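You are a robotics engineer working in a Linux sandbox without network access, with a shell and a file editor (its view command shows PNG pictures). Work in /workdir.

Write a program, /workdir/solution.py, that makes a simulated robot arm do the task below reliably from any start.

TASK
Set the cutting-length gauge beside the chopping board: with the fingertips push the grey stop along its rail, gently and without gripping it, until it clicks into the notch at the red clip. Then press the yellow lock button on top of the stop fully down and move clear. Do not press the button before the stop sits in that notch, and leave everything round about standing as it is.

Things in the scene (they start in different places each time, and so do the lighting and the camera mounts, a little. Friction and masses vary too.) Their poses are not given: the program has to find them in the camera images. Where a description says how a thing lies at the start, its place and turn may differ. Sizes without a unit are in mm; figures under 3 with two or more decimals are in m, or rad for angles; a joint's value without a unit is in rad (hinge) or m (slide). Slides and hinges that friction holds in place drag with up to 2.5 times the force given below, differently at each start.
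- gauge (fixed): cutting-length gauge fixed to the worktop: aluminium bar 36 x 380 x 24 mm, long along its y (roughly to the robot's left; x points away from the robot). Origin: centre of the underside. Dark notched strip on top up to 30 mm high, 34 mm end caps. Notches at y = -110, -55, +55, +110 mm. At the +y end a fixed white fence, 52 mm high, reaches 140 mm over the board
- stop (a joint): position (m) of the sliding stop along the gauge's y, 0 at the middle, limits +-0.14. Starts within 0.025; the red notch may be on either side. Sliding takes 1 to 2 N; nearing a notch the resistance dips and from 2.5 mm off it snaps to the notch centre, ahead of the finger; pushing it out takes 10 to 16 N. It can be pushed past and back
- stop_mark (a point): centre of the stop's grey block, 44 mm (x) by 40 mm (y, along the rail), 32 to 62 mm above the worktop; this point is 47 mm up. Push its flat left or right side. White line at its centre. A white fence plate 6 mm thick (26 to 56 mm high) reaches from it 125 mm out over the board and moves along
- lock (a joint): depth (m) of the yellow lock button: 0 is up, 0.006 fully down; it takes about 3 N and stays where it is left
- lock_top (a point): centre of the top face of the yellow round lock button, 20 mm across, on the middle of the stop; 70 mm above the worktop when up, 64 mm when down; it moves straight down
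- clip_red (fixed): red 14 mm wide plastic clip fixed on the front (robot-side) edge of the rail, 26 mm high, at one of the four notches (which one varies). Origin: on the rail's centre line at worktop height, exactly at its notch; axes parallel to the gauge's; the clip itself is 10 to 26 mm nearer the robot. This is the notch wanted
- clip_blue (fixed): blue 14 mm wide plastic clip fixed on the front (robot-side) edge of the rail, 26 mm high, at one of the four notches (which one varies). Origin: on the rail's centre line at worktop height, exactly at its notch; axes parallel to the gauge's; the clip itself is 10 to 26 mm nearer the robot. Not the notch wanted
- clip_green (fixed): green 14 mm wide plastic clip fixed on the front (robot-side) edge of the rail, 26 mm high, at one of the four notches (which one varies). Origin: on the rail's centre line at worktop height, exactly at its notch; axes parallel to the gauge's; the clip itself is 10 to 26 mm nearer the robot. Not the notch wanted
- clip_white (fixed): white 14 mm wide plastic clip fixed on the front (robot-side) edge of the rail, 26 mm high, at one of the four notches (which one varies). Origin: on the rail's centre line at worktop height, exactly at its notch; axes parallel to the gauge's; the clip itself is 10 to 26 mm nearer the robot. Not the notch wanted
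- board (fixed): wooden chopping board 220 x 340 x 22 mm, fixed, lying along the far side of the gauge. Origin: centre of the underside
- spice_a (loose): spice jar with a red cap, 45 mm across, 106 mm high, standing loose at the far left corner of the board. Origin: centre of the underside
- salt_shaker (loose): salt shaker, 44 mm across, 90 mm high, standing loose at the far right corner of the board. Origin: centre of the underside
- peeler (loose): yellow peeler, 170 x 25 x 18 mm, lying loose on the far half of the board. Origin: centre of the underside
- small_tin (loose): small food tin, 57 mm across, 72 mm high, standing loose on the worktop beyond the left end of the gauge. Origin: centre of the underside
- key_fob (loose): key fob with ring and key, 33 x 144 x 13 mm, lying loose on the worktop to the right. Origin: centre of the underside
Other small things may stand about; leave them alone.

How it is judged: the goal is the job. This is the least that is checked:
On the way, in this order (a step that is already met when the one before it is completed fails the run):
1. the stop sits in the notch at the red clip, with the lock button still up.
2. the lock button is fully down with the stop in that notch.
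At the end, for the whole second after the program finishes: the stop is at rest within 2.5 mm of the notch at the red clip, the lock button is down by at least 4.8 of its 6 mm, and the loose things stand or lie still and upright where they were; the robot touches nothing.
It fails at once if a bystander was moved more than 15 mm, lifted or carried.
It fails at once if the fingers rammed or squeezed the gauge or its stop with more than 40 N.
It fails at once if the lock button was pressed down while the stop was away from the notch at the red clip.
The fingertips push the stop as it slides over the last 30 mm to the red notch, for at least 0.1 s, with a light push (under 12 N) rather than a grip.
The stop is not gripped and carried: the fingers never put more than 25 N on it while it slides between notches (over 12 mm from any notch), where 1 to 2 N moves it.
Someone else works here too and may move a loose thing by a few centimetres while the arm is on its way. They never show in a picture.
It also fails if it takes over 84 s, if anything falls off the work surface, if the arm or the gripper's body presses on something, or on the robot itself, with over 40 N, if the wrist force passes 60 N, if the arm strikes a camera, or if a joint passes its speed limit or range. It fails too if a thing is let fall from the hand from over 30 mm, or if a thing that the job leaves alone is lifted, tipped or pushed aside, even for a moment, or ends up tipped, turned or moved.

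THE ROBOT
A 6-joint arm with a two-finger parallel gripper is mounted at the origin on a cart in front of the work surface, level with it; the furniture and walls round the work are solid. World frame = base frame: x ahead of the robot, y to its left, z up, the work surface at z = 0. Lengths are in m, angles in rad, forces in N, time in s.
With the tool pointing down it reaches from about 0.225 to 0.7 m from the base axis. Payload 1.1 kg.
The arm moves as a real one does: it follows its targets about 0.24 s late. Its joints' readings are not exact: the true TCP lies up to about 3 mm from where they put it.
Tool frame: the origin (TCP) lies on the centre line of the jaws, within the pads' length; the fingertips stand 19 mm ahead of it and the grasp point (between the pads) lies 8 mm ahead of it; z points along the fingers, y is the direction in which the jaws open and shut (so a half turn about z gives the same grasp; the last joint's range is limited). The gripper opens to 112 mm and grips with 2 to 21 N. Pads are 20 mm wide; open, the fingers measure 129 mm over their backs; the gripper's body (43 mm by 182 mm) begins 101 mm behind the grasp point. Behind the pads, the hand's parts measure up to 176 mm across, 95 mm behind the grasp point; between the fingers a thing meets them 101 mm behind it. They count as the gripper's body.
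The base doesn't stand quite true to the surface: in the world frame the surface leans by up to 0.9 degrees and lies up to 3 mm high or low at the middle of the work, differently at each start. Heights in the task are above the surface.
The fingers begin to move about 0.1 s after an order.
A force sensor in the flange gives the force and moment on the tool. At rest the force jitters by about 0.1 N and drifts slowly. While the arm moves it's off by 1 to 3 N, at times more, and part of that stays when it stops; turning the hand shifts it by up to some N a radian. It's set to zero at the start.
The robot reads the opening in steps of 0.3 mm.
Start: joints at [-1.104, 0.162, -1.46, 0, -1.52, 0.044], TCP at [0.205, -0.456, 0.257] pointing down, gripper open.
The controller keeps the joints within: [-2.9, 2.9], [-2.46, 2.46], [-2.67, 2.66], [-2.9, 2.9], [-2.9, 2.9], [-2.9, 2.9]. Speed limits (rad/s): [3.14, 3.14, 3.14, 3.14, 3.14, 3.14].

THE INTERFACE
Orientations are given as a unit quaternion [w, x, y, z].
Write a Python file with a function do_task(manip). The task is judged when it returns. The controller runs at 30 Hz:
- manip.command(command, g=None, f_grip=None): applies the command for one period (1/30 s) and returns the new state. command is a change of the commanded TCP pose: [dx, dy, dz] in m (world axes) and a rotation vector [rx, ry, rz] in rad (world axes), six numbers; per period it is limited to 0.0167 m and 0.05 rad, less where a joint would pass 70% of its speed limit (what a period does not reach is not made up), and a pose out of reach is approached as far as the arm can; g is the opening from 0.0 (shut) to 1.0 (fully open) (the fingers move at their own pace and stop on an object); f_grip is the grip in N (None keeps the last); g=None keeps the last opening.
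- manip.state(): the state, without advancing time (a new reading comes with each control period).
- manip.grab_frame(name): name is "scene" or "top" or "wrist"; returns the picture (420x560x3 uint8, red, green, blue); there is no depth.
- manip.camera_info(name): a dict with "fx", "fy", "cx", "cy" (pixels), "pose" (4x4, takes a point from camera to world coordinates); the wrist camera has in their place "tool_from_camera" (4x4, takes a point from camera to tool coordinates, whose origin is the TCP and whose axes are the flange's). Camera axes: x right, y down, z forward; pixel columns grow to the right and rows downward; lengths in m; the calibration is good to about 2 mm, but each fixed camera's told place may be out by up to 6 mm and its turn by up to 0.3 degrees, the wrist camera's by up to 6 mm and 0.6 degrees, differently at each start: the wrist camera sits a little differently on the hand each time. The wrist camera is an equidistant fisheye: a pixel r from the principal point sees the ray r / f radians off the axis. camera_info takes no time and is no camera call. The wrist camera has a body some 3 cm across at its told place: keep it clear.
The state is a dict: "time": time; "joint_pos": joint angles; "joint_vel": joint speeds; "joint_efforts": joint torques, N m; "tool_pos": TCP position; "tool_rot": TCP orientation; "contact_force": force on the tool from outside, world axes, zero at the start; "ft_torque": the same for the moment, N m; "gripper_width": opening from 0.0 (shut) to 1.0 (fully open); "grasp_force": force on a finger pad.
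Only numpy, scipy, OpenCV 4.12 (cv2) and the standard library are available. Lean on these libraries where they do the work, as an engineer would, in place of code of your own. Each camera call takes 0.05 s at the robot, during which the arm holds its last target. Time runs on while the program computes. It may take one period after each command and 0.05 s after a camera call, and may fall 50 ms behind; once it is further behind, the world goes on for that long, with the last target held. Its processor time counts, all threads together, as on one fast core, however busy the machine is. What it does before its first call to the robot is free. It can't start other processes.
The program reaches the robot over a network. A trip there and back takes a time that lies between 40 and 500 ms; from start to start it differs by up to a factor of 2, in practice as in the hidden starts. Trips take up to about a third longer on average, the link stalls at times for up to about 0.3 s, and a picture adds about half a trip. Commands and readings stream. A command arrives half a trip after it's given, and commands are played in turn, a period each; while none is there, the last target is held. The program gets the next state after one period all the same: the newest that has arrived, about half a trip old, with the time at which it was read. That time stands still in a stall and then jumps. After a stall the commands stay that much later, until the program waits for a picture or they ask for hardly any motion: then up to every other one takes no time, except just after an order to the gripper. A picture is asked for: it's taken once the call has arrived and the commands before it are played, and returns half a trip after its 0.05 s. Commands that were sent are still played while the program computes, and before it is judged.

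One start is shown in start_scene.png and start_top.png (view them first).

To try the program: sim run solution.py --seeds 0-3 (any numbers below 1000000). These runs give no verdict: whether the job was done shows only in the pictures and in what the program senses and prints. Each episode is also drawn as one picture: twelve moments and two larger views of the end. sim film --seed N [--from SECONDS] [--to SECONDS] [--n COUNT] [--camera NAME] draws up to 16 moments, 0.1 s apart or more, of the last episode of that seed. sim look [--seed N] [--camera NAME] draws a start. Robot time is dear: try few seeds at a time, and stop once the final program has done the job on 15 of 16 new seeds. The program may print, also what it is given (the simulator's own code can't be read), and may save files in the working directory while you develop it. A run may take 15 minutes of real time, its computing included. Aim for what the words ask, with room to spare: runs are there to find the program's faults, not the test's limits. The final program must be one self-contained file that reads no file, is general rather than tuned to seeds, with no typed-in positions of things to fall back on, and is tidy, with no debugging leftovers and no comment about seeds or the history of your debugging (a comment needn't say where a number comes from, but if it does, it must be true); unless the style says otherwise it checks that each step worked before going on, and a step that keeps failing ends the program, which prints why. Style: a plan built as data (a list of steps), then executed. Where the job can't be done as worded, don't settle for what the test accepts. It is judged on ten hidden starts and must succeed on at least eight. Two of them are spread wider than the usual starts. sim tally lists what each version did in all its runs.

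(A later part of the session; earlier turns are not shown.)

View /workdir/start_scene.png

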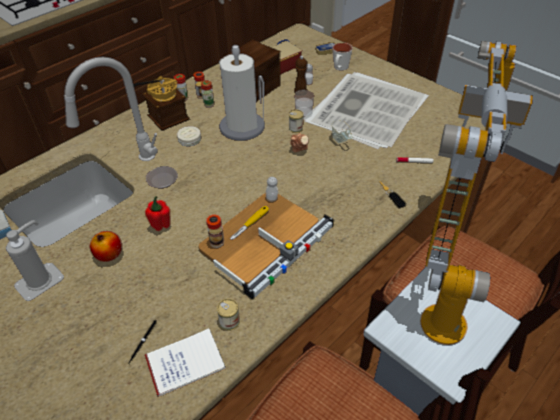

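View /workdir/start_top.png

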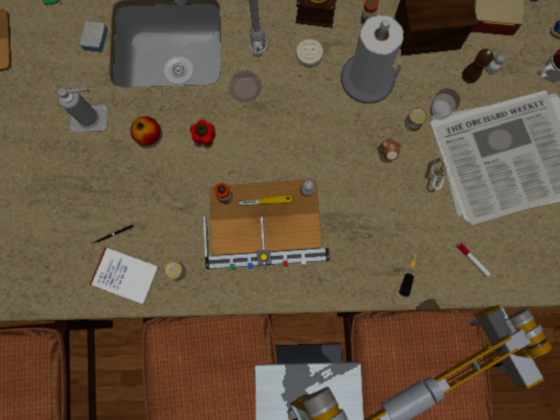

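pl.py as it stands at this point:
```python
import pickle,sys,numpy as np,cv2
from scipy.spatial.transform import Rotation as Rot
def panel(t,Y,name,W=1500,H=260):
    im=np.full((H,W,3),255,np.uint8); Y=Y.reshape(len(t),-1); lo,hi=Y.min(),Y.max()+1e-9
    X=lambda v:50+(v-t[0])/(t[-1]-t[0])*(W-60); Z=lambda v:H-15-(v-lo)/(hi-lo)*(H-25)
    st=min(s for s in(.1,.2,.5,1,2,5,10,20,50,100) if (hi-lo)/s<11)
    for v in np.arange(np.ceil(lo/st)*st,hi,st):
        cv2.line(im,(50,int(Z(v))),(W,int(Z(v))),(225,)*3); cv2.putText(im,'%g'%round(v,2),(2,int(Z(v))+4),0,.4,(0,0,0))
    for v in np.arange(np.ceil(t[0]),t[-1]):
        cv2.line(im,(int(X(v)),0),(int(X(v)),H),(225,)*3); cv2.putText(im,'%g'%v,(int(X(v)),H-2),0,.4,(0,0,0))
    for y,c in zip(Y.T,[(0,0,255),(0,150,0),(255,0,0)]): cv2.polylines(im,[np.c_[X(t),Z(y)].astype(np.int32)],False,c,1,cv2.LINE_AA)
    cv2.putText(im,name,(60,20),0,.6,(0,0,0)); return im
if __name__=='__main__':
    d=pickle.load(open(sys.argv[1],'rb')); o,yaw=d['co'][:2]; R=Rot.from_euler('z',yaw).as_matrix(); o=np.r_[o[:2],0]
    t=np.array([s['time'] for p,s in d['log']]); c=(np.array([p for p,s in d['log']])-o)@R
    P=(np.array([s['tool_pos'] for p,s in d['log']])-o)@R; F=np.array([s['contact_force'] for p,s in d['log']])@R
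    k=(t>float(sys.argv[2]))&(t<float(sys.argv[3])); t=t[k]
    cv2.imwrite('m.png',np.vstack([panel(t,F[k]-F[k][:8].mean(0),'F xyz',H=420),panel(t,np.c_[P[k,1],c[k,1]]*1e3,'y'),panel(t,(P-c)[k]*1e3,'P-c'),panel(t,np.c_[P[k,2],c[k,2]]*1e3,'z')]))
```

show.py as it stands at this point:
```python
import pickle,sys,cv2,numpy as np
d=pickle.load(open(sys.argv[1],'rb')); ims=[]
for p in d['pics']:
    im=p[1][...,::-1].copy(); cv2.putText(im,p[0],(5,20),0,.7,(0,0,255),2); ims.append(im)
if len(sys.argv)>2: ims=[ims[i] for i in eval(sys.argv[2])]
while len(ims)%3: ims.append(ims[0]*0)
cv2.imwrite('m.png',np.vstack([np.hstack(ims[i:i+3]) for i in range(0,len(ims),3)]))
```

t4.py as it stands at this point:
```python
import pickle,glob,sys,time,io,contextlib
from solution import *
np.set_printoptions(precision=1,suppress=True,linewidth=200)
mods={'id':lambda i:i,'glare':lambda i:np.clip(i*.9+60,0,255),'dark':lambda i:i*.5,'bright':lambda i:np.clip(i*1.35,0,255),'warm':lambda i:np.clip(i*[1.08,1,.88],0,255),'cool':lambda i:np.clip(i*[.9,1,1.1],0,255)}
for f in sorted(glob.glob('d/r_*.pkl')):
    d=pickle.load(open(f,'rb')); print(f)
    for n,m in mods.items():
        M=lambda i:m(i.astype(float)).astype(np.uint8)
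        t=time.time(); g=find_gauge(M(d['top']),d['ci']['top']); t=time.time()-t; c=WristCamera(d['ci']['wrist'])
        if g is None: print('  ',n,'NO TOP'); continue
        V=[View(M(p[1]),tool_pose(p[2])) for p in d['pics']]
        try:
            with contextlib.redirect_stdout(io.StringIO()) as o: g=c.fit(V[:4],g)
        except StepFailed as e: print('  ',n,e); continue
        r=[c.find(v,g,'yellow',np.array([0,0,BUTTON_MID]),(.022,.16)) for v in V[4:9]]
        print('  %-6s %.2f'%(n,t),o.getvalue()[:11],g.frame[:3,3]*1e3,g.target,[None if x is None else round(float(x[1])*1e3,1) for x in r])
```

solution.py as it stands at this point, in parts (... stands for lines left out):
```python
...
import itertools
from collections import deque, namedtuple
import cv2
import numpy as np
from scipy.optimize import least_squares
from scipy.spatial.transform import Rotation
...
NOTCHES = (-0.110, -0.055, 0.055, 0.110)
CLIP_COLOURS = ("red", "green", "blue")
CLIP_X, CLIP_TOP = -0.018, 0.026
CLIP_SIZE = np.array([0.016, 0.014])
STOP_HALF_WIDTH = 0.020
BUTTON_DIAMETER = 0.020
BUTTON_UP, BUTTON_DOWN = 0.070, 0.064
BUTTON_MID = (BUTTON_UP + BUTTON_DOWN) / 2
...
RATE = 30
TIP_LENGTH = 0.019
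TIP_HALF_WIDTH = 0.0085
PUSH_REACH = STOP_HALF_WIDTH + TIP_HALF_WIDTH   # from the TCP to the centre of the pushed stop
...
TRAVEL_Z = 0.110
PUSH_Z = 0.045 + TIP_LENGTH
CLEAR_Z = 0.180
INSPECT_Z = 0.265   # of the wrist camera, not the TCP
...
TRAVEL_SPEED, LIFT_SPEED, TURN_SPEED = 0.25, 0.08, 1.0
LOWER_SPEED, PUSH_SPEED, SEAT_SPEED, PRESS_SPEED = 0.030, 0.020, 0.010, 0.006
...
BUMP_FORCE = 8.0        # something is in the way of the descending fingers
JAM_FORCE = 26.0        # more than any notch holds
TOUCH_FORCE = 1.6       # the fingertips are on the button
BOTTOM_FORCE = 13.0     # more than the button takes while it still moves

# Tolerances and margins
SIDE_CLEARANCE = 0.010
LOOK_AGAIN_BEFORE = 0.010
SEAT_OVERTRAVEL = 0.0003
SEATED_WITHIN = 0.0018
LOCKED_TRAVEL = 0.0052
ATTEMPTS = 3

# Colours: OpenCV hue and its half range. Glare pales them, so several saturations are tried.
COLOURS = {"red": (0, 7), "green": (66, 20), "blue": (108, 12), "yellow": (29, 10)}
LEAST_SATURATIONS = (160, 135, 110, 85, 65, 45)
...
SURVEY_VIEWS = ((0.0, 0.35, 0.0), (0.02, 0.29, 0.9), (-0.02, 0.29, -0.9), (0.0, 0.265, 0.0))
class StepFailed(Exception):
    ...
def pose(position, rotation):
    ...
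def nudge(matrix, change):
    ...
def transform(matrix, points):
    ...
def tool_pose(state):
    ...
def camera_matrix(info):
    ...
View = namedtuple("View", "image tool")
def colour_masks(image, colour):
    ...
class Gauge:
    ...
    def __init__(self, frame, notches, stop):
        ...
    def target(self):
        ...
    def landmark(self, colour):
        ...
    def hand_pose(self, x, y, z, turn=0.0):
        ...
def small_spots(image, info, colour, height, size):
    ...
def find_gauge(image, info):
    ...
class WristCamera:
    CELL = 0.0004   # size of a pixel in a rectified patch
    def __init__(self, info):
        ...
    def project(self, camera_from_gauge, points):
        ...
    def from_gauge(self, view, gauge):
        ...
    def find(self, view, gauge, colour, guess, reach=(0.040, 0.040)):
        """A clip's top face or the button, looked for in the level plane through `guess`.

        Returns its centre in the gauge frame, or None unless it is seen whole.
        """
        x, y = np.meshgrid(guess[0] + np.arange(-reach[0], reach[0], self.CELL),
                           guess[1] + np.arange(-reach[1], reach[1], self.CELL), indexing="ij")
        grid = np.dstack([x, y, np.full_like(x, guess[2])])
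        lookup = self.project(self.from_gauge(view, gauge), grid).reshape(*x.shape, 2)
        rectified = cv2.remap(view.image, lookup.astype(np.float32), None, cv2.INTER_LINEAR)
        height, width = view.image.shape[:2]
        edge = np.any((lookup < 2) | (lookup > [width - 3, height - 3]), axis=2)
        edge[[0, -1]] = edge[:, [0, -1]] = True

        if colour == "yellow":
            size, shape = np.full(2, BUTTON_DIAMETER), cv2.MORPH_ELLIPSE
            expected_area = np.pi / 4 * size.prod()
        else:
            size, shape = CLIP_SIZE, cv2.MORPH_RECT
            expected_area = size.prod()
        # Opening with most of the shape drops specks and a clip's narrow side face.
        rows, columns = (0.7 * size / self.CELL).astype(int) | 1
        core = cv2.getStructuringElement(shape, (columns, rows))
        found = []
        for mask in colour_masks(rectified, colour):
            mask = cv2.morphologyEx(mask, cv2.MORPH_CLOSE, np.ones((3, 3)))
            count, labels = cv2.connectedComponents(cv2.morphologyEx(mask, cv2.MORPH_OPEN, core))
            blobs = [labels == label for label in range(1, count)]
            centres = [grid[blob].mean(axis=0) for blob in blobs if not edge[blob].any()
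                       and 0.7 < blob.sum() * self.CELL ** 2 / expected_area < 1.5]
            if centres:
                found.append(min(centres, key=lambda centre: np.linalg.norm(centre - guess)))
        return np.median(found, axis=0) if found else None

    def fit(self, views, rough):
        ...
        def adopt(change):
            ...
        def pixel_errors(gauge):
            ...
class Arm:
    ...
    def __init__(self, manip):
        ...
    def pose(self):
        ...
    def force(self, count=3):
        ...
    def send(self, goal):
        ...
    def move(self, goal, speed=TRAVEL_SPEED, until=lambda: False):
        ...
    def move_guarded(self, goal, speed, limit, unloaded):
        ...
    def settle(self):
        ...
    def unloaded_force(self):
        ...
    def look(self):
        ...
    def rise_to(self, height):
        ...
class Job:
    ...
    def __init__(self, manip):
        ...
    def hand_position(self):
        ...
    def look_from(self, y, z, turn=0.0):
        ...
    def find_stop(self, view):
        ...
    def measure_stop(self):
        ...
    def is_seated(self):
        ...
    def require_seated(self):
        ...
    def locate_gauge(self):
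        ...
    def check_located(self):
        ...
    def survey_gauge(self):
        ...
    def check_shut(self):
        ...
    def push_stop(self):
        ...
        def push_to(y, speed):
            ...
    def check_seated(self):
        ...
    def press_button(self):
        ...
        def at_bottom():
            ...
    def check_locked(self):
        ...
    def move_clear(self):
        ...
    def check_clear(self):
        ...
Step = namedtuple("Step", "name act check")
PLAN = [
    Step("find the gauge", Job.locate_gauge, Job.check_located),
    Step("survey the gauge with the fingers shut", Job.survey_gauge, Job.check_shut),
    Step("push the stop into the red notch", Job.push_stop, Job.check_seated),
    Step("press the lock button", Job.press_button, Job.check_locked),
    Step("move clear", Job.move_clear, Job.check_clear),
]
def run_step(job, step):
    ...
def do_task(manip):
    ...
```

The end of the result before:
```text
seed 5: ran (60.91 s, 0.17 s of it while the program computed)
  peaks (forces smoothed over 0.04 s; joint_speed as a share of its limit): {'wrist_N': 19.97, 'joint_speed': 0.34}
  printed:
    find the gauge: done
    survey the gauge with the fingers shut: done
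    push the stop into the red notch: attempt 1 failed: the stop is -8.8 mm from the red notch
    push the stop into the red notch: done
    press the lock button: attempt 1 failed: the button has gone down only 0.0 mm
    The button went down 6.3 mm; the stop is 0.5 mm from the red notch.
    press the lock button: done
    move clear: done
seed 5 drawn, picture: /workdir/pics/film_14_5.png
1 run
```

```bash
cd /workdir; sed -i 's/^SEAT_OVERTRAVEL = 0.0003/SEAT_OVERTRAVEL = 0.001/' solution.py; sim run solution.py --seeds 2000-2007 | grep -v ': done'
```

```text
seed 2000: ran (43.97 s, 0.3 s of it while the program computed)
  peaks (forces smoothed over 0.04 s; joint_speed as a share of its limit): {'wrist_N': 19.67, 'joint_speed': 0.36}
  printed:
    The button went down 6.2 mm; the stop is 0.1 mm from the red notch.
seed 2001: ran (40.03 s, 0.18 s of it while the program computed)
  peaks (forces smoothed over 0.04 s; joint_speed as a share of its limit): {'wrist_N': 17.54, 'joint_speed': 0.35}
  printed:
    The button went down 6.2 mm; the stop is 0.0 mm from the red notch.
seed 2002: ran (50.13 s, 0.17 s of it while the program computed)
  peaks (forces smoothed over 0.04 s; joint_speed as a share of its limit): {'wrist_N': 22.7, 'joint_speed': 0.35}
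  printed:
    The button went down 6.3 mm; the stop is 0.2 mm from the red notch.
seed 2003: ran (44.26 s, 0.12 s of it while the program computed)
  peaks (forces smoothed over 0.04 s; joint_speed as a share of its limit): {'wrist_N': 19.65, 'joint_speed': 0.36}
  printed:
    The button went down 6.3 mm; the stop is 0.1 mm from the red notch.
seed 2004: ran (39.58 s, 0.17 s of it while the program computed)
  peaks (forces smoothed over 0.04 s; joint_speed as a share of its limit): {'wrist_N': 20.78, 'joint_speed': 0.36}
  printed:
    The button went down 6.2 mm; the stop is 0.2 mm from the red notch.
seed 2005: ran (47.23 s, 0.17 s of it while the program computed)
  peaks (forces smoothed over 0.04 s; joint_speed as a share of its limit): {'wrist_N': 18.94, 'joint_speed': 0.35}
  printed:
    The button went down 6.3 mm; the stop is 0.0 mm from the red notch.
seed 2006: ran (43.28 s, 0.21 s of it while the program computed)
  peaks (forces smoothed over 0.04 s; joint_speed as a share of its limit): {'wrist_N': 18.83, 'joint_speed': 0.35}
  printed:
    The button went down 6.3 mm; the stop is 0.2 mm from the red notch.
seed 2007: ran (51.73 s, 0.22 s of it while the program computed)
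  peaks (forces smoothed over 0.04 s; joint_speed as a share of its limit): {'wrist_N': 21.04, 'joint_speed': 0.36}
  printed:
    push the stop into the red notch: attempt 1 failed: the stop is not where the fingers should have pushed it
    The button went down 6.2 mm; the stop is 0.1 mm from the red notch.
seed 2000 drawn, picture: /workdir/pics/film_22_2000.png
seed 2001 drawn, picture: /workdir/pics/film_22_2001.png
seed 2002 drawn, picture: /workdir/pics/film_22_2002.png
seed 2003 drawn, picture: /workdir/pics/film_22_2003.png
seed 2004 drawn, picture: /workdir/pics/film_22_2004.png
seed 2005 drawn, picture: /workdir/pics/film_22_2005.png
seed 2006 drawn, picture: /workdir/pics/film_22_2006.png
seed 2007 drawn, picture: /workdir/pics/film_22_2007.png
8 run
```

```bash
cd /workdir; cat solution.py wrap.txt > dev.py; sim run dev.py --seeds 2007 | tee o.txt; f=$(grep -o 'd/r_[0-9]*.pkl' o.txt); python3 pl.py $f 18 38; cp m.png m2.png; python3 show.py $f '[3,4,5,6,7,8]'
```

View /workdir/m2.png

View /workdir/m.png

```text
seed 2007: ran (43.55 s, 0.18 s of it while the program computed)
  peaks (forces smoothed over 0.04 s; joint_speed as a share of its limit): {'wrist_N': 21.8, 'joint_speed': 0.36}
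  printed:
    find the gauge: done
    survey the gauge with the fingers shut: done
    push the stop into the red notch: done
    The button went down 6.2 mm; the stop is 0.1 mm from the red notch.
    press the lock button: done
    move clear: done
    d/r_261873.pkl {'red': np.float64(-0.11), 'green': np.float64(0.055), 'blue': np.float64(-0.055)}
seed 2007 drawn, picture: /workdir/pics/film_23_2007.png
1 run
Traceback (most recent call last):
  File "/workdir/show.py", line 5, in <module>
    if len(sys.argv)>2: ims=[ims[i] for i in eval(sys.argv[2])]
                             ~~~^^^
IndexError: list index out of range
```

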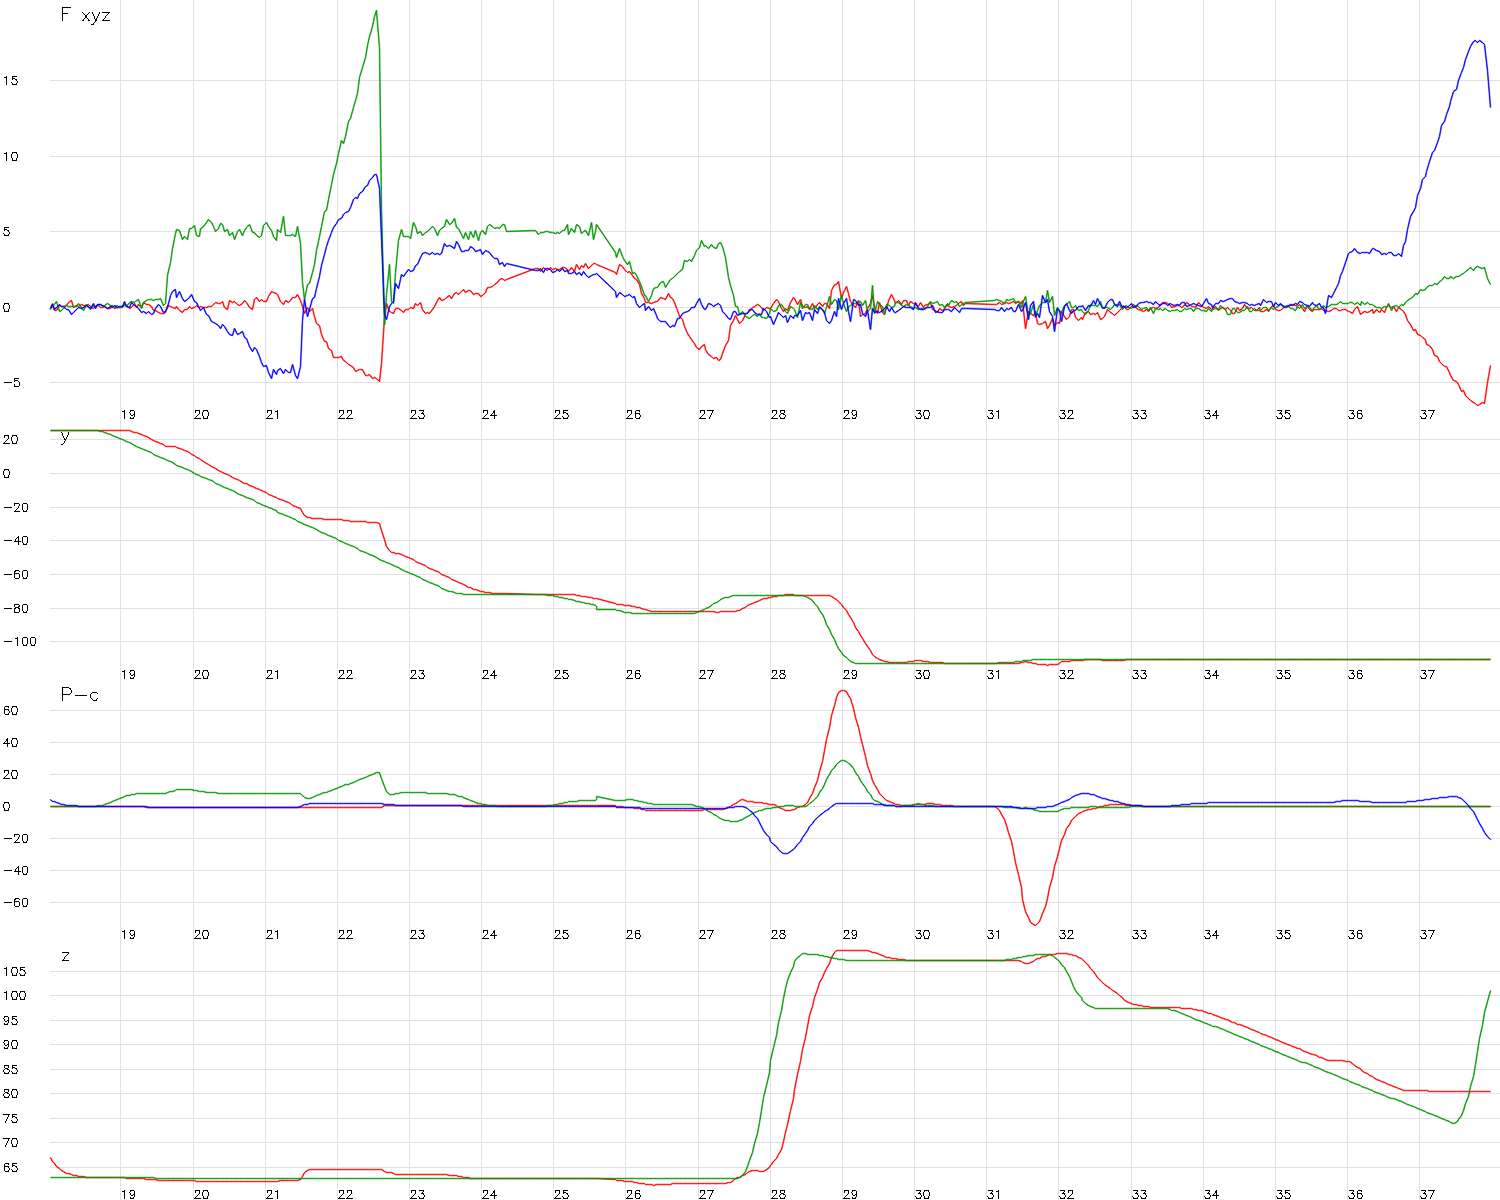

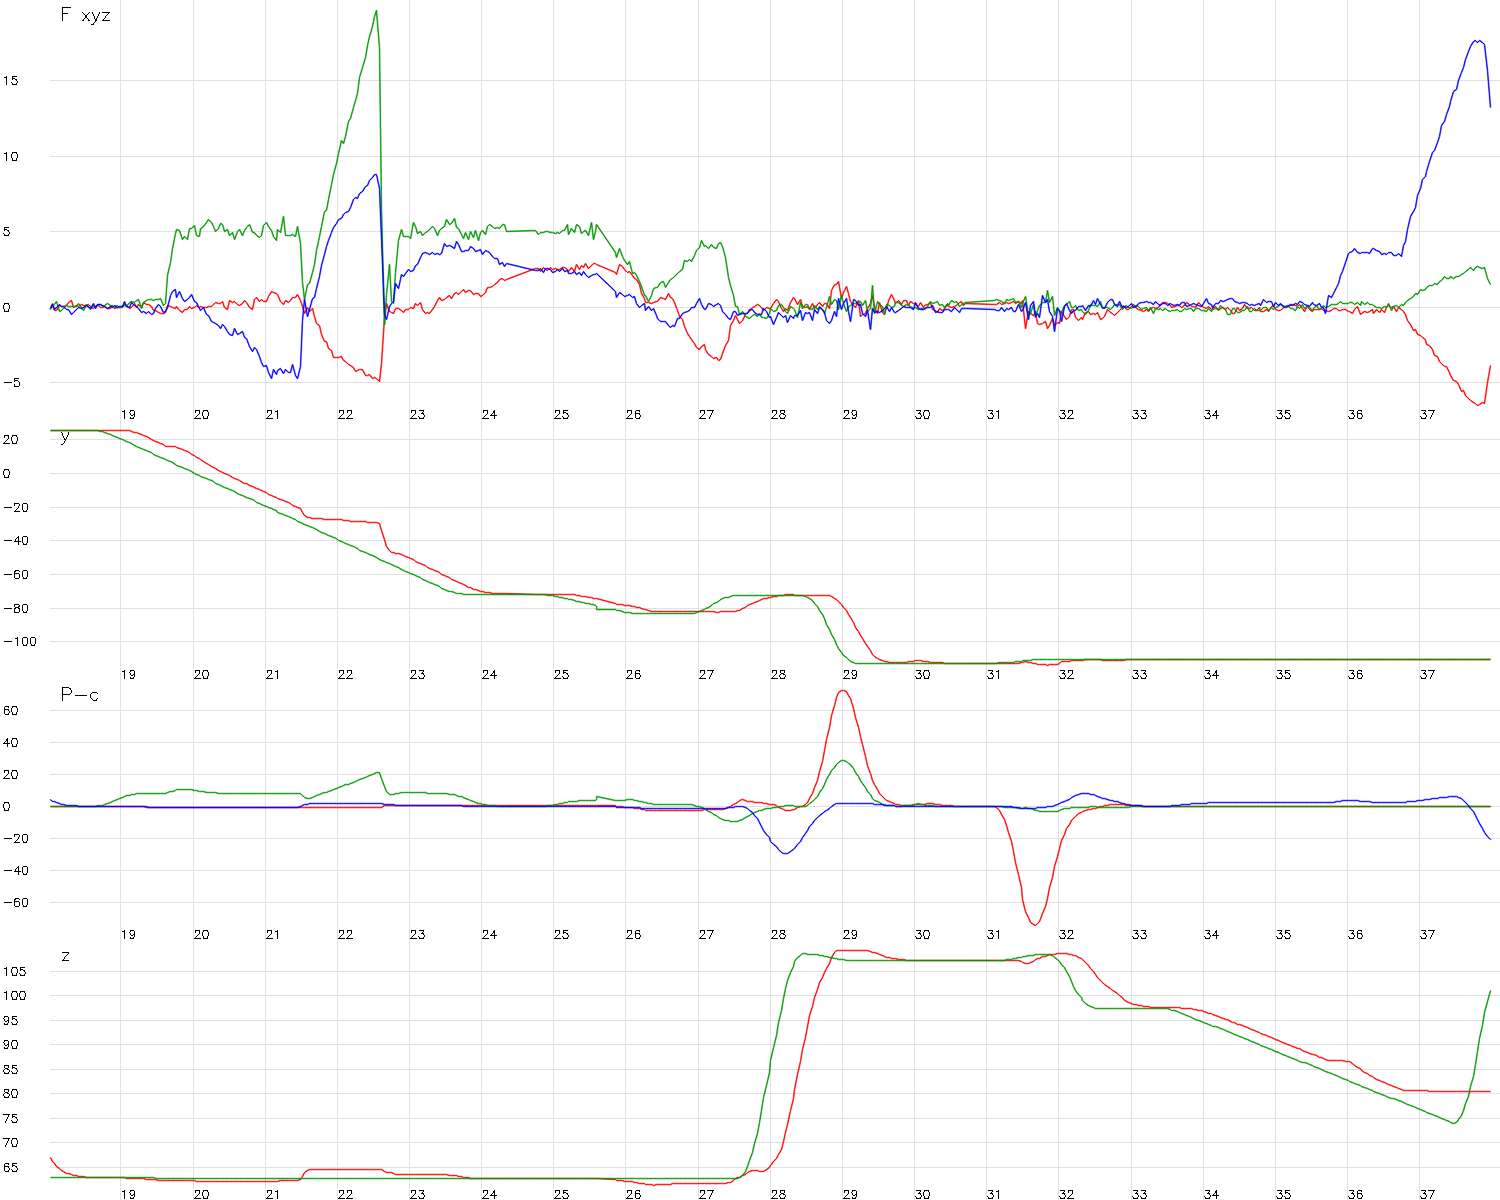

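```bash
cd /workdir; cat > t6.py <<'E'
import pickle,glob,sys
from solution import *
import solution
np.set_printoptions(precision=1,suppress=True,linewidth=200)
ALL=solution.LEAST_SATURATIONS
for f in sorted(glob.glob('d/r_*.pkl')):
    d=pickle.load(open(f,'rb'))
    if '263339' in f: continue
    g=Gauge(*d['g']); c=WristCamera(d['ci']['wrist']); c.mount=d['mount']; print(f)
    for p in d['pics'][4:]:
        v=View(p[1],tool_pose(p[2])); r=[]
        for s in ALL:
            solution.LEAST_SATURATIONS=(s,); q=c.find(v,g,'yellow',np.array([0,0,BUTTON_MID]),(.022,.16)); r.append(None if q is None else (q[:2]*1e3).round(1).tolist())
        print('  ',p[0],r)
        if '261873' in f and p is d['pics'][5]: cv2.imwrite('m.png',cv2.resize(p[1][150:350,:,::-1],None,fx=3,fy=3))
E
python3 t6.py
```

View /workdir/m.png

View /workdir/pics/film_22_2007.png

```text
d/r_261873.pkl
   14.3 [[0.3, -13.1], [0.2, -13.0], [0.2, -13.1], [0.2, -13.1], [0.3, -13.1], [0.3, -13.1]]
   24.7 [[0.9, -99.2], [0.8, -99.3], [0.8, -99.3], [-3.1, 10.1], [0.6, -99.3], [0.6, -99.3]]
   31.1 [[1.2, -111.1], [1.2, -111.1], [1.2, -111.0], [1.2, -111.1], [1.2, -111.1], [1.2, -111.1]]
   40.4 [[0.4, -110.9], [0.3, -110.9], [0.4, -110.9], [0.3, -110.9], [0.3, -110.9], [0.4, -110.9]]
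d/r_275766.pkl
   13.7 [[0.2, 12.8], [0.1, 12.8], [0.1, 12.8], [0.1, 12.7], [0.1, 12.8], [0.2, 12.8]]
   15.6 [[0.1, 13.1], [0.1, 13.1], [0.1, 13.1], [0.0, 13.0], [0.1, 13.0], [0.1, 13.0]]
   27.4 [[0.6, -99.2], [0.6, -99.3], [0.6, -99.3], [0.5, -99.3], [0.4, -99.2], [0.4, -99.3]]
   33.0 [[1.0, -110.8], [0.9, -110.8], [0.9, -110.8], [0.9, -110.8], [0.9, -110.9], [0.9, -110.9]]
   34.0 [[1.2, -110.9], [1.2, -110.8], [1.2, -110.8], [1.2, -110.8], [1.1, -110.8], [1.1, -110.8]]
   43.1 [[0.6, -110.8], [0.6, -110.8], [0.6, -110.8], [0.6, -110.8], [0.6, -110.8], [0.5, -110.8]]
d/r_281151.pkl
   14.7 [[0.1, -11.8], [0.1, -11.8], [0.1, -11.8], [0.2, -11.7], [0.2, -11.8], [0.2, -11.8]]
   16.2 [[0.1, -11.6], [0.0, -11.7], [0.1, -11.6], [0.1, -11.7], [0.1, -11.6], [0.0, -11.7]]
   26.8 [[0.5, -98.6], [0.4, -98.6], [0.4, -98.6], [0.3, -98.6], [-5.1, -31.2], [-5.1, -31.2]]
   32.4 [[0.8, -110.6], [0.8, -110.6], [0.8, -110.6], [0.8, -110.7], [0.9, -110.6], [0.9, -110.6]]
   41.5 [[0.3, -110.6], [0.3, -110.6], [0.4, -110.6], [0.4, -110.6], [0.4, -110.6], [0.4, -110.6]]
d/r_299673.pkl
   13.2 [[0.1, 18.3], [0.1, 18.3], [0.1, 18.3], [0.1, 18.4], [0.1, 18.3], [0.2, 18.4]]
   14.7 [[-0.4, 17.0], [-0.3, 17.0], [-0.3, 16.9], [-0.4, 16.9], [-0.3, 16.9], [-0.3, 16.9]]
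   15.6 [[-0.4, 18.3], [-0.3, 18.3], [-0.3, 18.4], [-0.3, 18.4], [-0.3, 18.3], [-0.3, 18.4]]
   25.6 [[-1.1, 100.2], [-1.0, 100.2], [-1.1, 100.3], [-1.1, 100.3], [-11.3, -90.2], [-11.3, -90.2]]
   31.1 [[-1.4, 110.5], [-1.4, 110.5], [-1.4, 110.4], [-1.3, 110.5], [-1.3, 110.5], [-1.4, 110.4]]
   32.0 [[-1.8, 111.1], [-1.8, 111.0], [-1.8, 111.2], [-1.8, 111.1], [-1.7, 111.0], [-1.7, 111.1]]
   42.1 [[-2.1, 111.1], [-2.1, 111.0], [-2.1, 111.1], [-2.1, 111.0], [-2.1, 111.1], [-2.1, 111.1]]
d/r_540959.pkl
   14.1 [[0.2, 0.6], [0.2, 0.5], [0.2, 0.6], [0.2, 0.7], [0.2, 0.7], [0.2, 0.7]]
   22.6 [[0.9, -43.9], [0.8, -44.0], [0.8, -44.0], [0.7, -44.0], [0.7, -44.0], [0.6, -44.0]]
   28.4 [[0.8, -56.1], [0.8, -56.0], [0.8, -56.0], [0.8, -56.0], [0.8, -55.9], [0.8, -55.9]]
   30.6 [[0.1, -53.6], [0.0, -53.6], [-0.1, -53.7], [-0.1, -53.8], [-0.2, -53.9], [-0.3, -53.9]]
   40.4 [[1.0, -52.4], [1.0, -52.4], [1.0, -52.4], [0.9, -52.4], [0.9, -52.4], [0.9, -52.4]]
   42.7 [[0.3, -56.2], [0.3, -56.2], [0.4, -56.2], [0.3, -56.2], [0.3, -56.2], [0.3, -56.2]]
   43.6 [[0.6, -55.9], [0.5, -55.9], [0.5, -55.8], [0.6, -55.8], [0.6, -55.8], [0.6, -55.7]]
```

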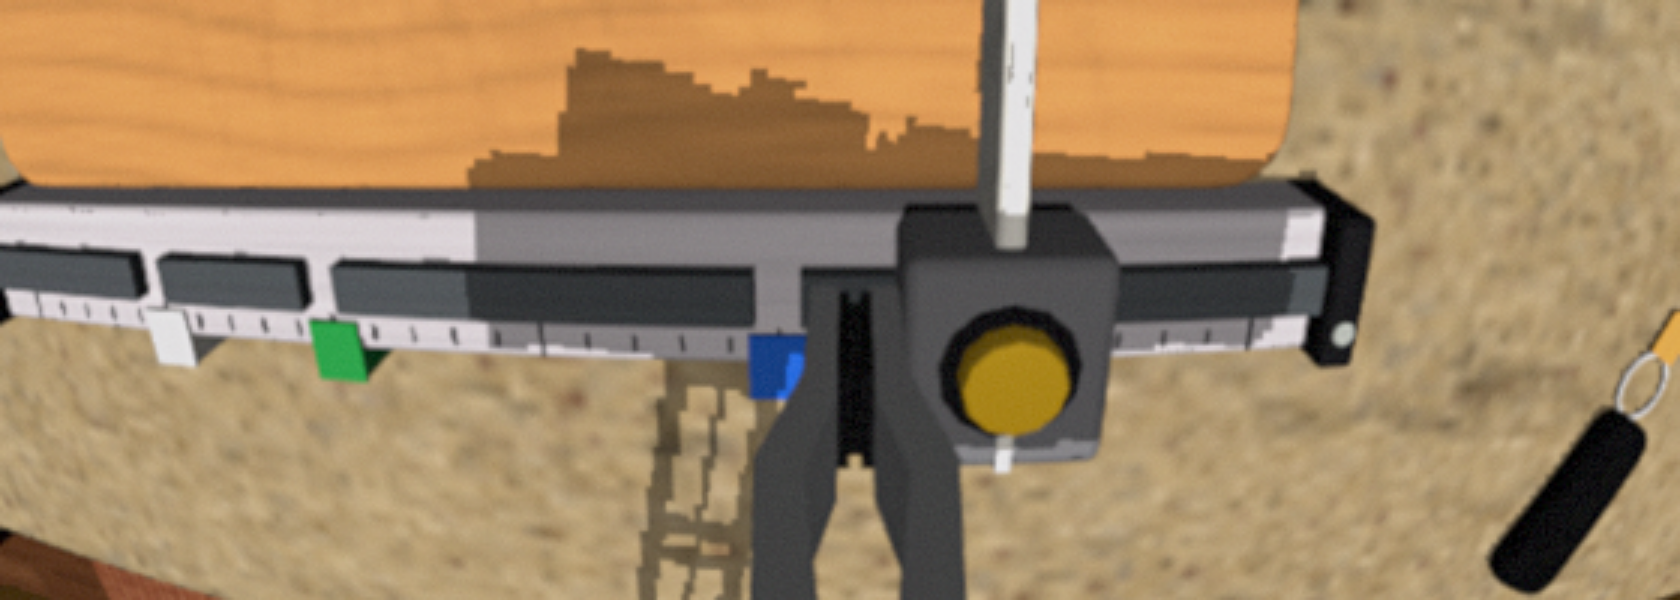

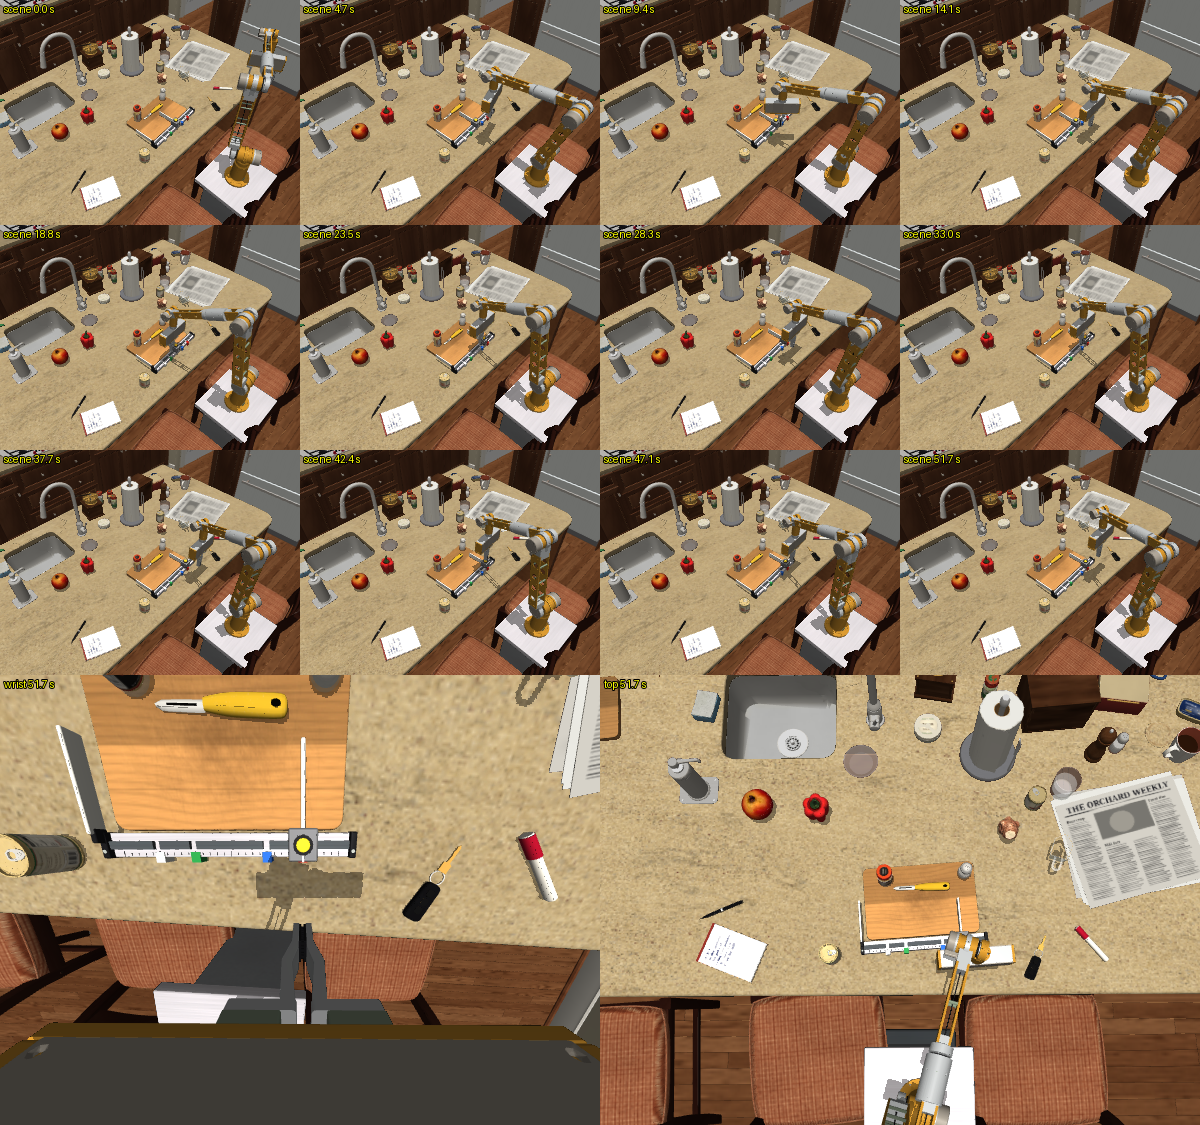

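```bash
cd /workdir; python3 - <<'E'
s=open('solution.py').read()
old=s[s.index("            centres = [grid[blob]"):s.index("    def fit(")]
s=s.replace(old,'''            found += [grid[blob].mean(axis=0) for blob in blobs if not edge[blob].any()
                      and 0.7 < blob.sum() * self.CELL ** 2 / expected_area < 1.5]
        # Patches of worktop pass only lenient limits; the real thing shows at the most of them.
        groups = [[other for other in found if np.linalg.norm(other - centre) < 0.002]
                  for centre in found]
        return np.median(max(groups, key=len), axis=0) if found else None

''')
s=s.replace("the real thing shows at the most of them","the place found most often is taken")
open('solution.py','w').write(s)
E
python3 t4.py; awk 'length>100' solution.py
```

```text
d/r_261873.pkl
  id     0.06  [455.  -19.6  -1.3] -0.11 [-13.1, -99.3, -111.1, -110.9]
  glare  0.07  [454.9 -19.6  -1.2] -0.11 [-13.1, -99.4, -111.2, -110.9]
  dark   0.04  [454.9 -19.6  -1.2] -0.11 [-13.1, -99.4, -111.1, -110.9]
  bright 0.04  [454.9 -19.6  -1.3] -0.11 [-13.1, -99.3, -111.1, -110.9]
  warm   0.27  [455.  -19.6  -1.3] -0.11 [-13.0, -99.3, -111.1, -110.9]
  cool   0.15  [455.  -19.6  -1.2] -0.11 [-13.2, -99.3, -111.2, -111.0]
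d/r_263339.pkl
  id     0.04  [473.3 109.1   0.2] -0.11 [13.5, 13.2, 13.5, 13.4, 13.5]
  glare  0.05  [473.3 109.    0.3] -0.11 [13.5, 13.2, 13.5, 13.4, 13.5]
  dark   0.03  [473.3 109.1   0.2] -0.11 [13.5, 13.2, 13.5, 13.4, 13.5]
  bright 0.04  [473.3 109.    0.2] -0.11 [13.5, 13.2, 13.5, 13.5, 13.6]
  warm   0.06  [473.5 109.    0.4] -0.11 [13.6, 13.3, 13.5, 13.5, 13.6]
  cool   0.18  [473.4 109.    0.3] -0.11 [13.5, 13.2, 13.4, 13.4, 13.4]
d/r_275766.pkl
  id     0.10  [494.7  38.9   2.1] -0.11 [12.6, 12.9, -99.6, -111.0, -111.0]
  glare  0.04  [494.6  38.9   2. ] -0.11 [12.7, 13.0, -99.6, -110.9, -110.9]
  dark   0.09  [494.6  38.9   2. ] -0.11 [12.6, 12.8, -99.6, -111.0, -111.1]
  bright 0.09  [494.6  38.9   2. ] -0.11 [12.6, 12.9, -99.7, -111.0, -111.0]
  warm   0.04  [494.8  39.    2.1] -0.11 [12.6, 12.8, -99.6, -111.0, -111.0]
  cool   0.07  [494.6  38.9   2.1] -0.11 [12.6, 12.9, -99.6, -110.9, -111.0]
d/r_281151.pkl
  id     0.05  [560.3 147.2  -3.2] -0.11 [-11.9, -11.8, -98.6, -110.8, -110.7]
  glare  0.13  [560.3 147.2  -3.2] -0.11 [-11.9, -11.8, -98.7, -110.8, -110.8]
  dark   0.05  [560.3 147.2  -3.2] -0.11 [-11.9, -11.8, -98.8, -110.8, -110.8]
  bright 0.05  [560.3 147.3  -3.3] -0.11 [-12.0, -11.8, -98.8, -110.8, -110.8]
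  warm   0.22  [560.5 147.3  -3.2] -0.11 [-11.9, -11.8, -98.7, -110.7, -110.7]
  cool   0.14  [560.3 147.2  -3.2] -0.11 [-12.0, -11.9, -98.8, -110.8, -110.8]
d/r_299673.pkl
  id     0.04  [578.   21.5  -1.7] 0.11 [18.3, 16.9, 18.3, 100.5, 110.5]
  glare  0.07  [578.   21.5  -1.7] 0.11 [18.3, 16.9, 18.3, 100.4, 110.4]
  dark   0.04  [578.   21.5  -1.7] 0.11 [18.4, 17.0, 18.4, 100.7, 110.6]
  bright 0.04  [578.   21.4  -1.7] 0.11 [18.5, 17.0, 18.5, 100.6, 110.6]
  warm   0.19  [578.1  21.4  -1.7] 0.11 [18.3, 16.9, 18.3, 100.5, 110.4]
  cool   0.09  [578.   21.4  -1.6] 0.11 [18.3, 16.9, 18.3, 100.4, 110.5]
d/r_540959.pkl
  id     0.04  [496.8 -10.4  -0.8] -0.055 [0.6, -44.0, -56.0, -53.9, -52.4]
  glare  0.04  [496.8 -10.4  -0.8] -0.055 [0.7, -43.8, -55.9, -53.9, -52.3]
  dark   0.05  [496.8 -10.4  -0.9] -0.055 [0.8, -44.1, -55.9, -54.3, -52.3]
  bright 0.05  [496.8 -10.4  -0.9] -0.055 [0.6, -44.0, -56.0, -53.8, -52.4]
  warm   0.06  [497.  -10.4  -0.8] -0.055 [0.7, -43.9, -55.8, -53.8, -52.3]
  cool   0.06  [496.8 -10.3  -0.8] -0.055 [0.6, -43.9, -56.0, -53.7, -52.2]
```

```bash
cd /workdir; sim run solution.py --seeds 3000-3007 | tee a.txt | grep -v -e ': done' -e printed: -e drawn
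```

```text
seed 3000: ran (44.45 s, 0.2 s of it while the program computed)
  peaks (forces smoothed over 0.04 s; joint_speed as a share of its limit): {'wrist_N': 20.57, 'joint_speed': 0.35}
    The button went down 6.3 mm; the stop is 0.2 mm from the red notch.
seed 3001: ran (47.22 s, 0.18 s of it while the program computed)
  peaks (forces smoothed over 0.04 s; joint_speed as a share of its limit): {'wrist_N': 19.66, 'joint_speed': 0.35}
    The button went down 6.2 mm; the stop is 0.1 mm from the red notch.
seed 3002: ran (46.63 s, 0.15 s of it while the program computed)
  peaks (forces smoothed over 0.04 s; joint_speed as a share of its limit): {'wrist_N': 19.15, 'joint_speed': 0.35}
    The button went down 6.3 mm; the stop is 0.5 mm from the red notch.
seed 3003: ran (45.21 s, 0.15 s of it while the program computed)
  peaks (forces smoothed over 0.04 s; joint_speed as a share of its limit): {'wrist_N': 20.25, 'joint_speed': 0.36}
    The button went down 6.2 mm; the stop is 0.2 mm from the red notch.
seed 3004: ran (41.69 s, 0.17 s of it while the program computed)
  peaks (forces smoothed over 0.04 s; joint_speed as a share of its limit): {'wrist_N': 19.25, 'joint_speed': 0.35}
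    The button went down 6.3 mm; the stop is 0.1 mm from the red notch.
seed 3005: ran (44.38 s, 0.17 s of it while the program computed)
  peaks (forces smoothed over 0.04 s; joint_speed as a share of its limit): {'wrist_N': 18.01, 'joint_speed': 0.35}
    The button went down 6.2 mm; the stop is 0.0 mm from the red notch.
seed 3006: ran (41.74 s, 0.17 s of it while the program computed)
  peaks (forces smoothed over 0.04 s; joint_speed as a share of its limit): {'wrist_N': 20.28, 'joint_speed': 0.35}
    The button went down 6.3 mm; the stop is 0.1 mm from the red notch.
seed 3007: ran (46.91 s, 0.17 s of it while the program computed)
  peaks (forces smoothed over 0.04 s; joint_speed as a share of its limit): {'wrist_N': 21.38, 'joint_speed': 0.35}
    The button went down 6.2 mm; the stop is 0.1 mm from the red notch.
8 run
```

```bash
cd /workdir; sim run solution.py --seeds 3008-3015 | tee b.txt | grep -v -e ': done' -e printed: -e drawn; cat a.txt b.txt | grep -c 'move clear: done'; sim tally; python3 -c "
import cv2,glob,numpy as np
T=[];U=[]
for s in range(3000,3016):
    im=cv2.imread(glob.glob(f'pics/film_*_{s}.png')[0]); t=im[675:925,100:500].copy(); cv2.putText(t,str(s),(300,20),0,.6,(0,0,255),2); T.append(t)
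    U.append(cv2.resize(np.hstack([im[80:190,70:220],im[530:640,970:1120]]),None,fx=1.5,fy=1.5,interpolation=cv2.INTER_CUBIC))
g=lambda T:np.vstack([np.hstack(T[i:i+4]) for i in range(0,16,4)])
cv2.imwrite('m.png',g(T));cv2.imwrite('m2.png',g(U))"
```

View /workdir/m.png

View /workdir/m2.png

```text
seed 3008: ran (43.08 s, 0.12 s of it while the program computed)
  peaks (forces smoothed over 0.04 s; joint_speed as a share of its limit): {'wrist_N': 18.19, 'joint_speed': 0.36}
    The button went down 6.2 mm; the stop is 0.0 mm from the red notch.
seed 3009: ran (43.17 s, 0.16 s of it while the program computed)
  peaks (forces smoothed over 0.04 s; joint_speed as a share of its limit): {'wrist_N': 21.77, 'joint_speed': 0.36}
    The button went down 6.2 mm; the stop is 0.5 mm from the red notch.
seed 3010: ran (44.65 s, 0.17 s of it while the program computed)
  peaks (forces smoothed over 0.04 s; joint_speed as a share of its limit): {'wrist_N': 18.95, 'joint_speed': 0.35}
    The button went down 6.3 mm; the stop is 0.3 mm from the red notch.
seed 3011: ran (46.06 s, 0.16 s of it while the program computed)
  peaks (forces smoothed over 0.04 s; joint_speed as a share of its limit): {'wrist_N': 19.88, 'joint_speed': 0.36}
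    The button went down 6.3 mm; the stop is 0.1 mm from the red notch.
seed 3012: ran (42.56 s, 0.2 s of it while the program computed)
  peaks (forces smoothed over 0.04 s; joint_speed as a share of its limit): {'wrist_N': 17.81, 'joint_speed': 0.36}
    The button went down 6.2 mm; the stop is 0.2 mm from the red notch.
seed 3013: ran (40.97 s, 0.23 s of it while the program computed)
  peaks (forces smoothed over 0.04 s; joint_speed as a share of its limit): {'wrist_N': 18.7, 'joint_speed': 0.36}
    The button went down 6.2 mm; the stop is 0.0 mm from the red notch.
seed 3014: ran (40.12 s, 0.31 s of it while the program computed)
  peaks (forces smoothed over 0.04 s; joint_speed as a share of its limit): {'wrist_N': 18.28, 'joint_speed': 0.36}
    The button went down 6.2 mm; the stop is 0.0 mm from the red notch.
seed 3015: ran (42.98 s, 0.29 s of it while the program computed)
  peaks (forces smoothed over 0.04 s; joint_speed as a share of its limit): {'wrist_N': 20.56, 'joint_speed': 0.35}
    The button went down 6.3 mm; the stop is 0.1 mm from the red notch.
8 run
16
version 1, ex0.py: 1 runs, on seeds 1; peak wrist force 0 N, highest fall 0 mm, largest shift of a thing to be left alone 0 mm
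version 2, ex1.py: 1 runs, on seeds 1; peak wrist force 19 N, highest fall 0 mm, largest shift of a thing to be left alone 0 mm
version 3, dev.py: 2 runs, on seeds 2-3; peak wrist force 21 N, highest fall 0 mm, largest shift of a thing to be left alone 0 mm
version 4, dev.py: 4 runs, on seeds 115,119-120,132; peak wrist force 20 N, highest fall 0 mm, largest shift of a thing to be left alone 0 mm
version 5, solution.py: 5 runs, on seeds 119,1000-1003; peak wrist force 22 N, highest fall 0 mm, largest shift of a thing to be left alone 0 mm
version 6, fault.py: 1 runs, on seeds 5; peak wrist force 20 N, highest fall 0 mm, largest shift of a thing to be left alone 0 mm
version 7, solution.py: 8 runs, on seeds 2000-2007; peak wrist force 23 N, highest fall 0 mm, largest shift of a thing to be left alone 0 mm
version 8, dev.py: 1 runs, on seeds 2007; peak wrist force 22 N, highest fall 0 mm, largest shift of a thing to be left alone 0 mm
version 9, solution.py as it stands: 16 runs, on seeds 3000-3015; peak wrist force 22 N, highest fall 0 mm, largest shift of a thing to be left alone 0 mm
```

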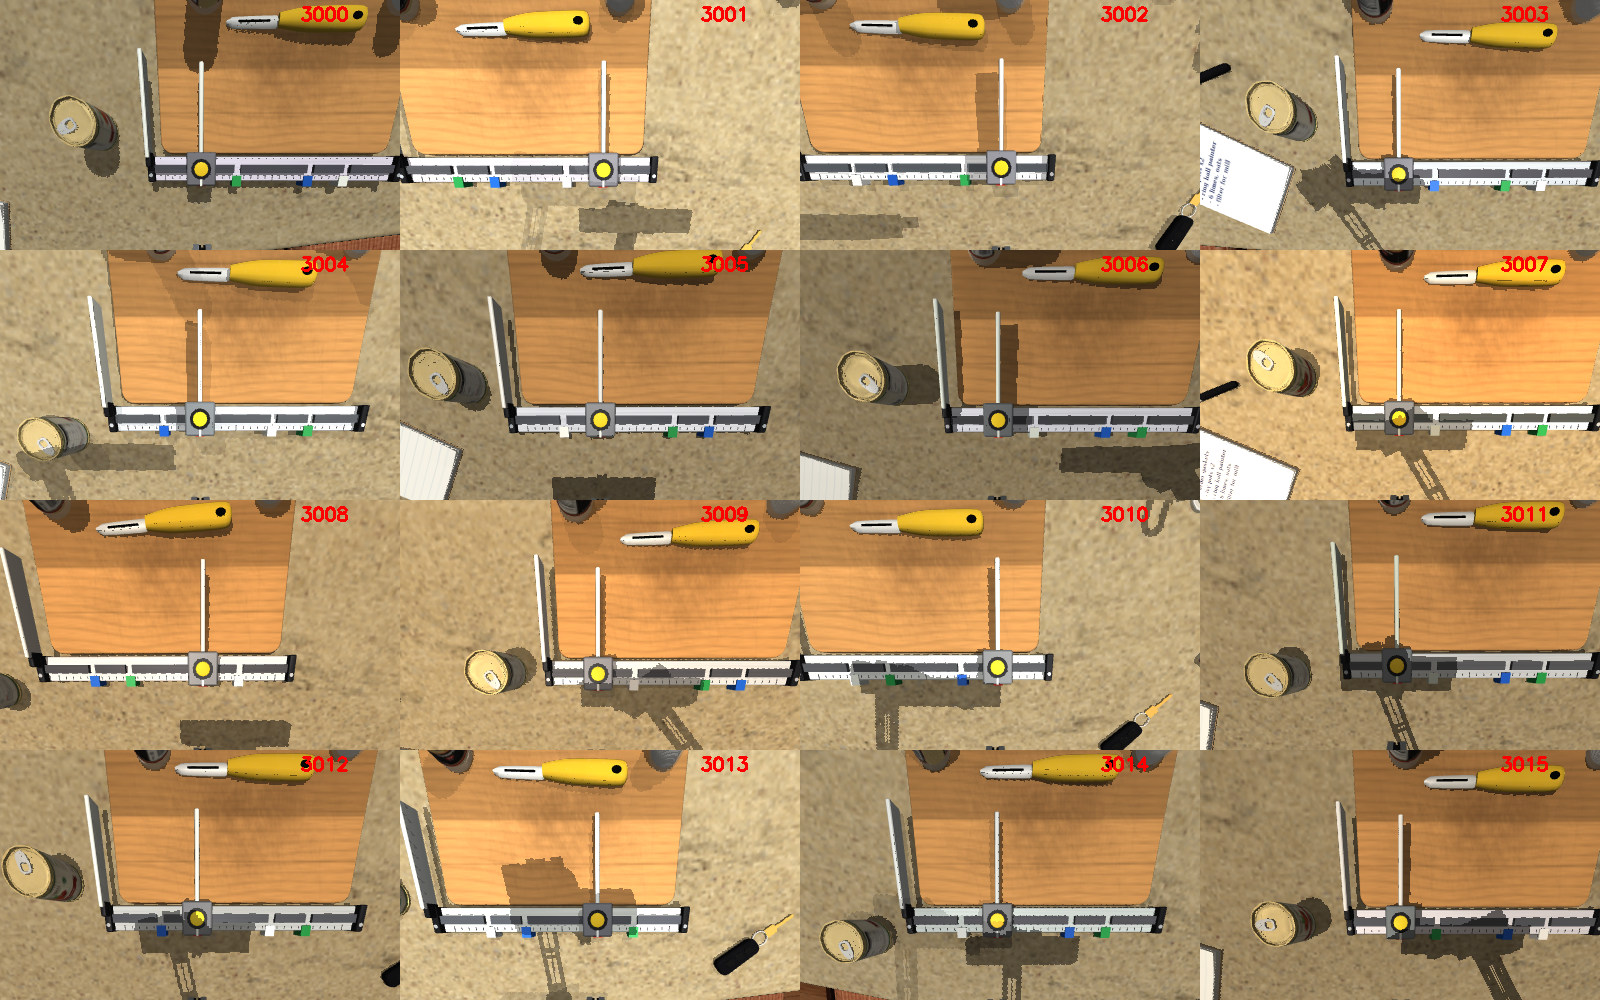

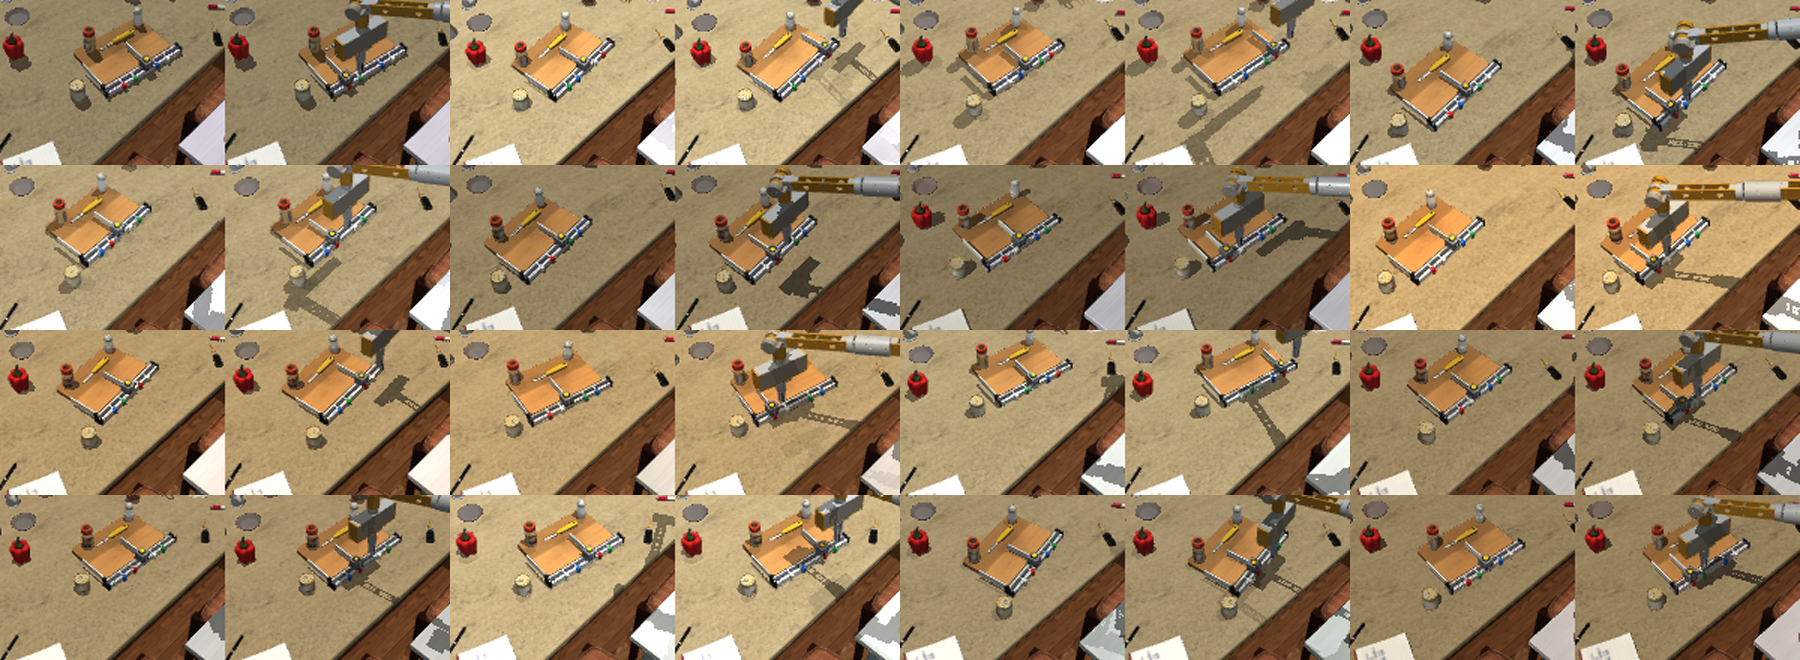

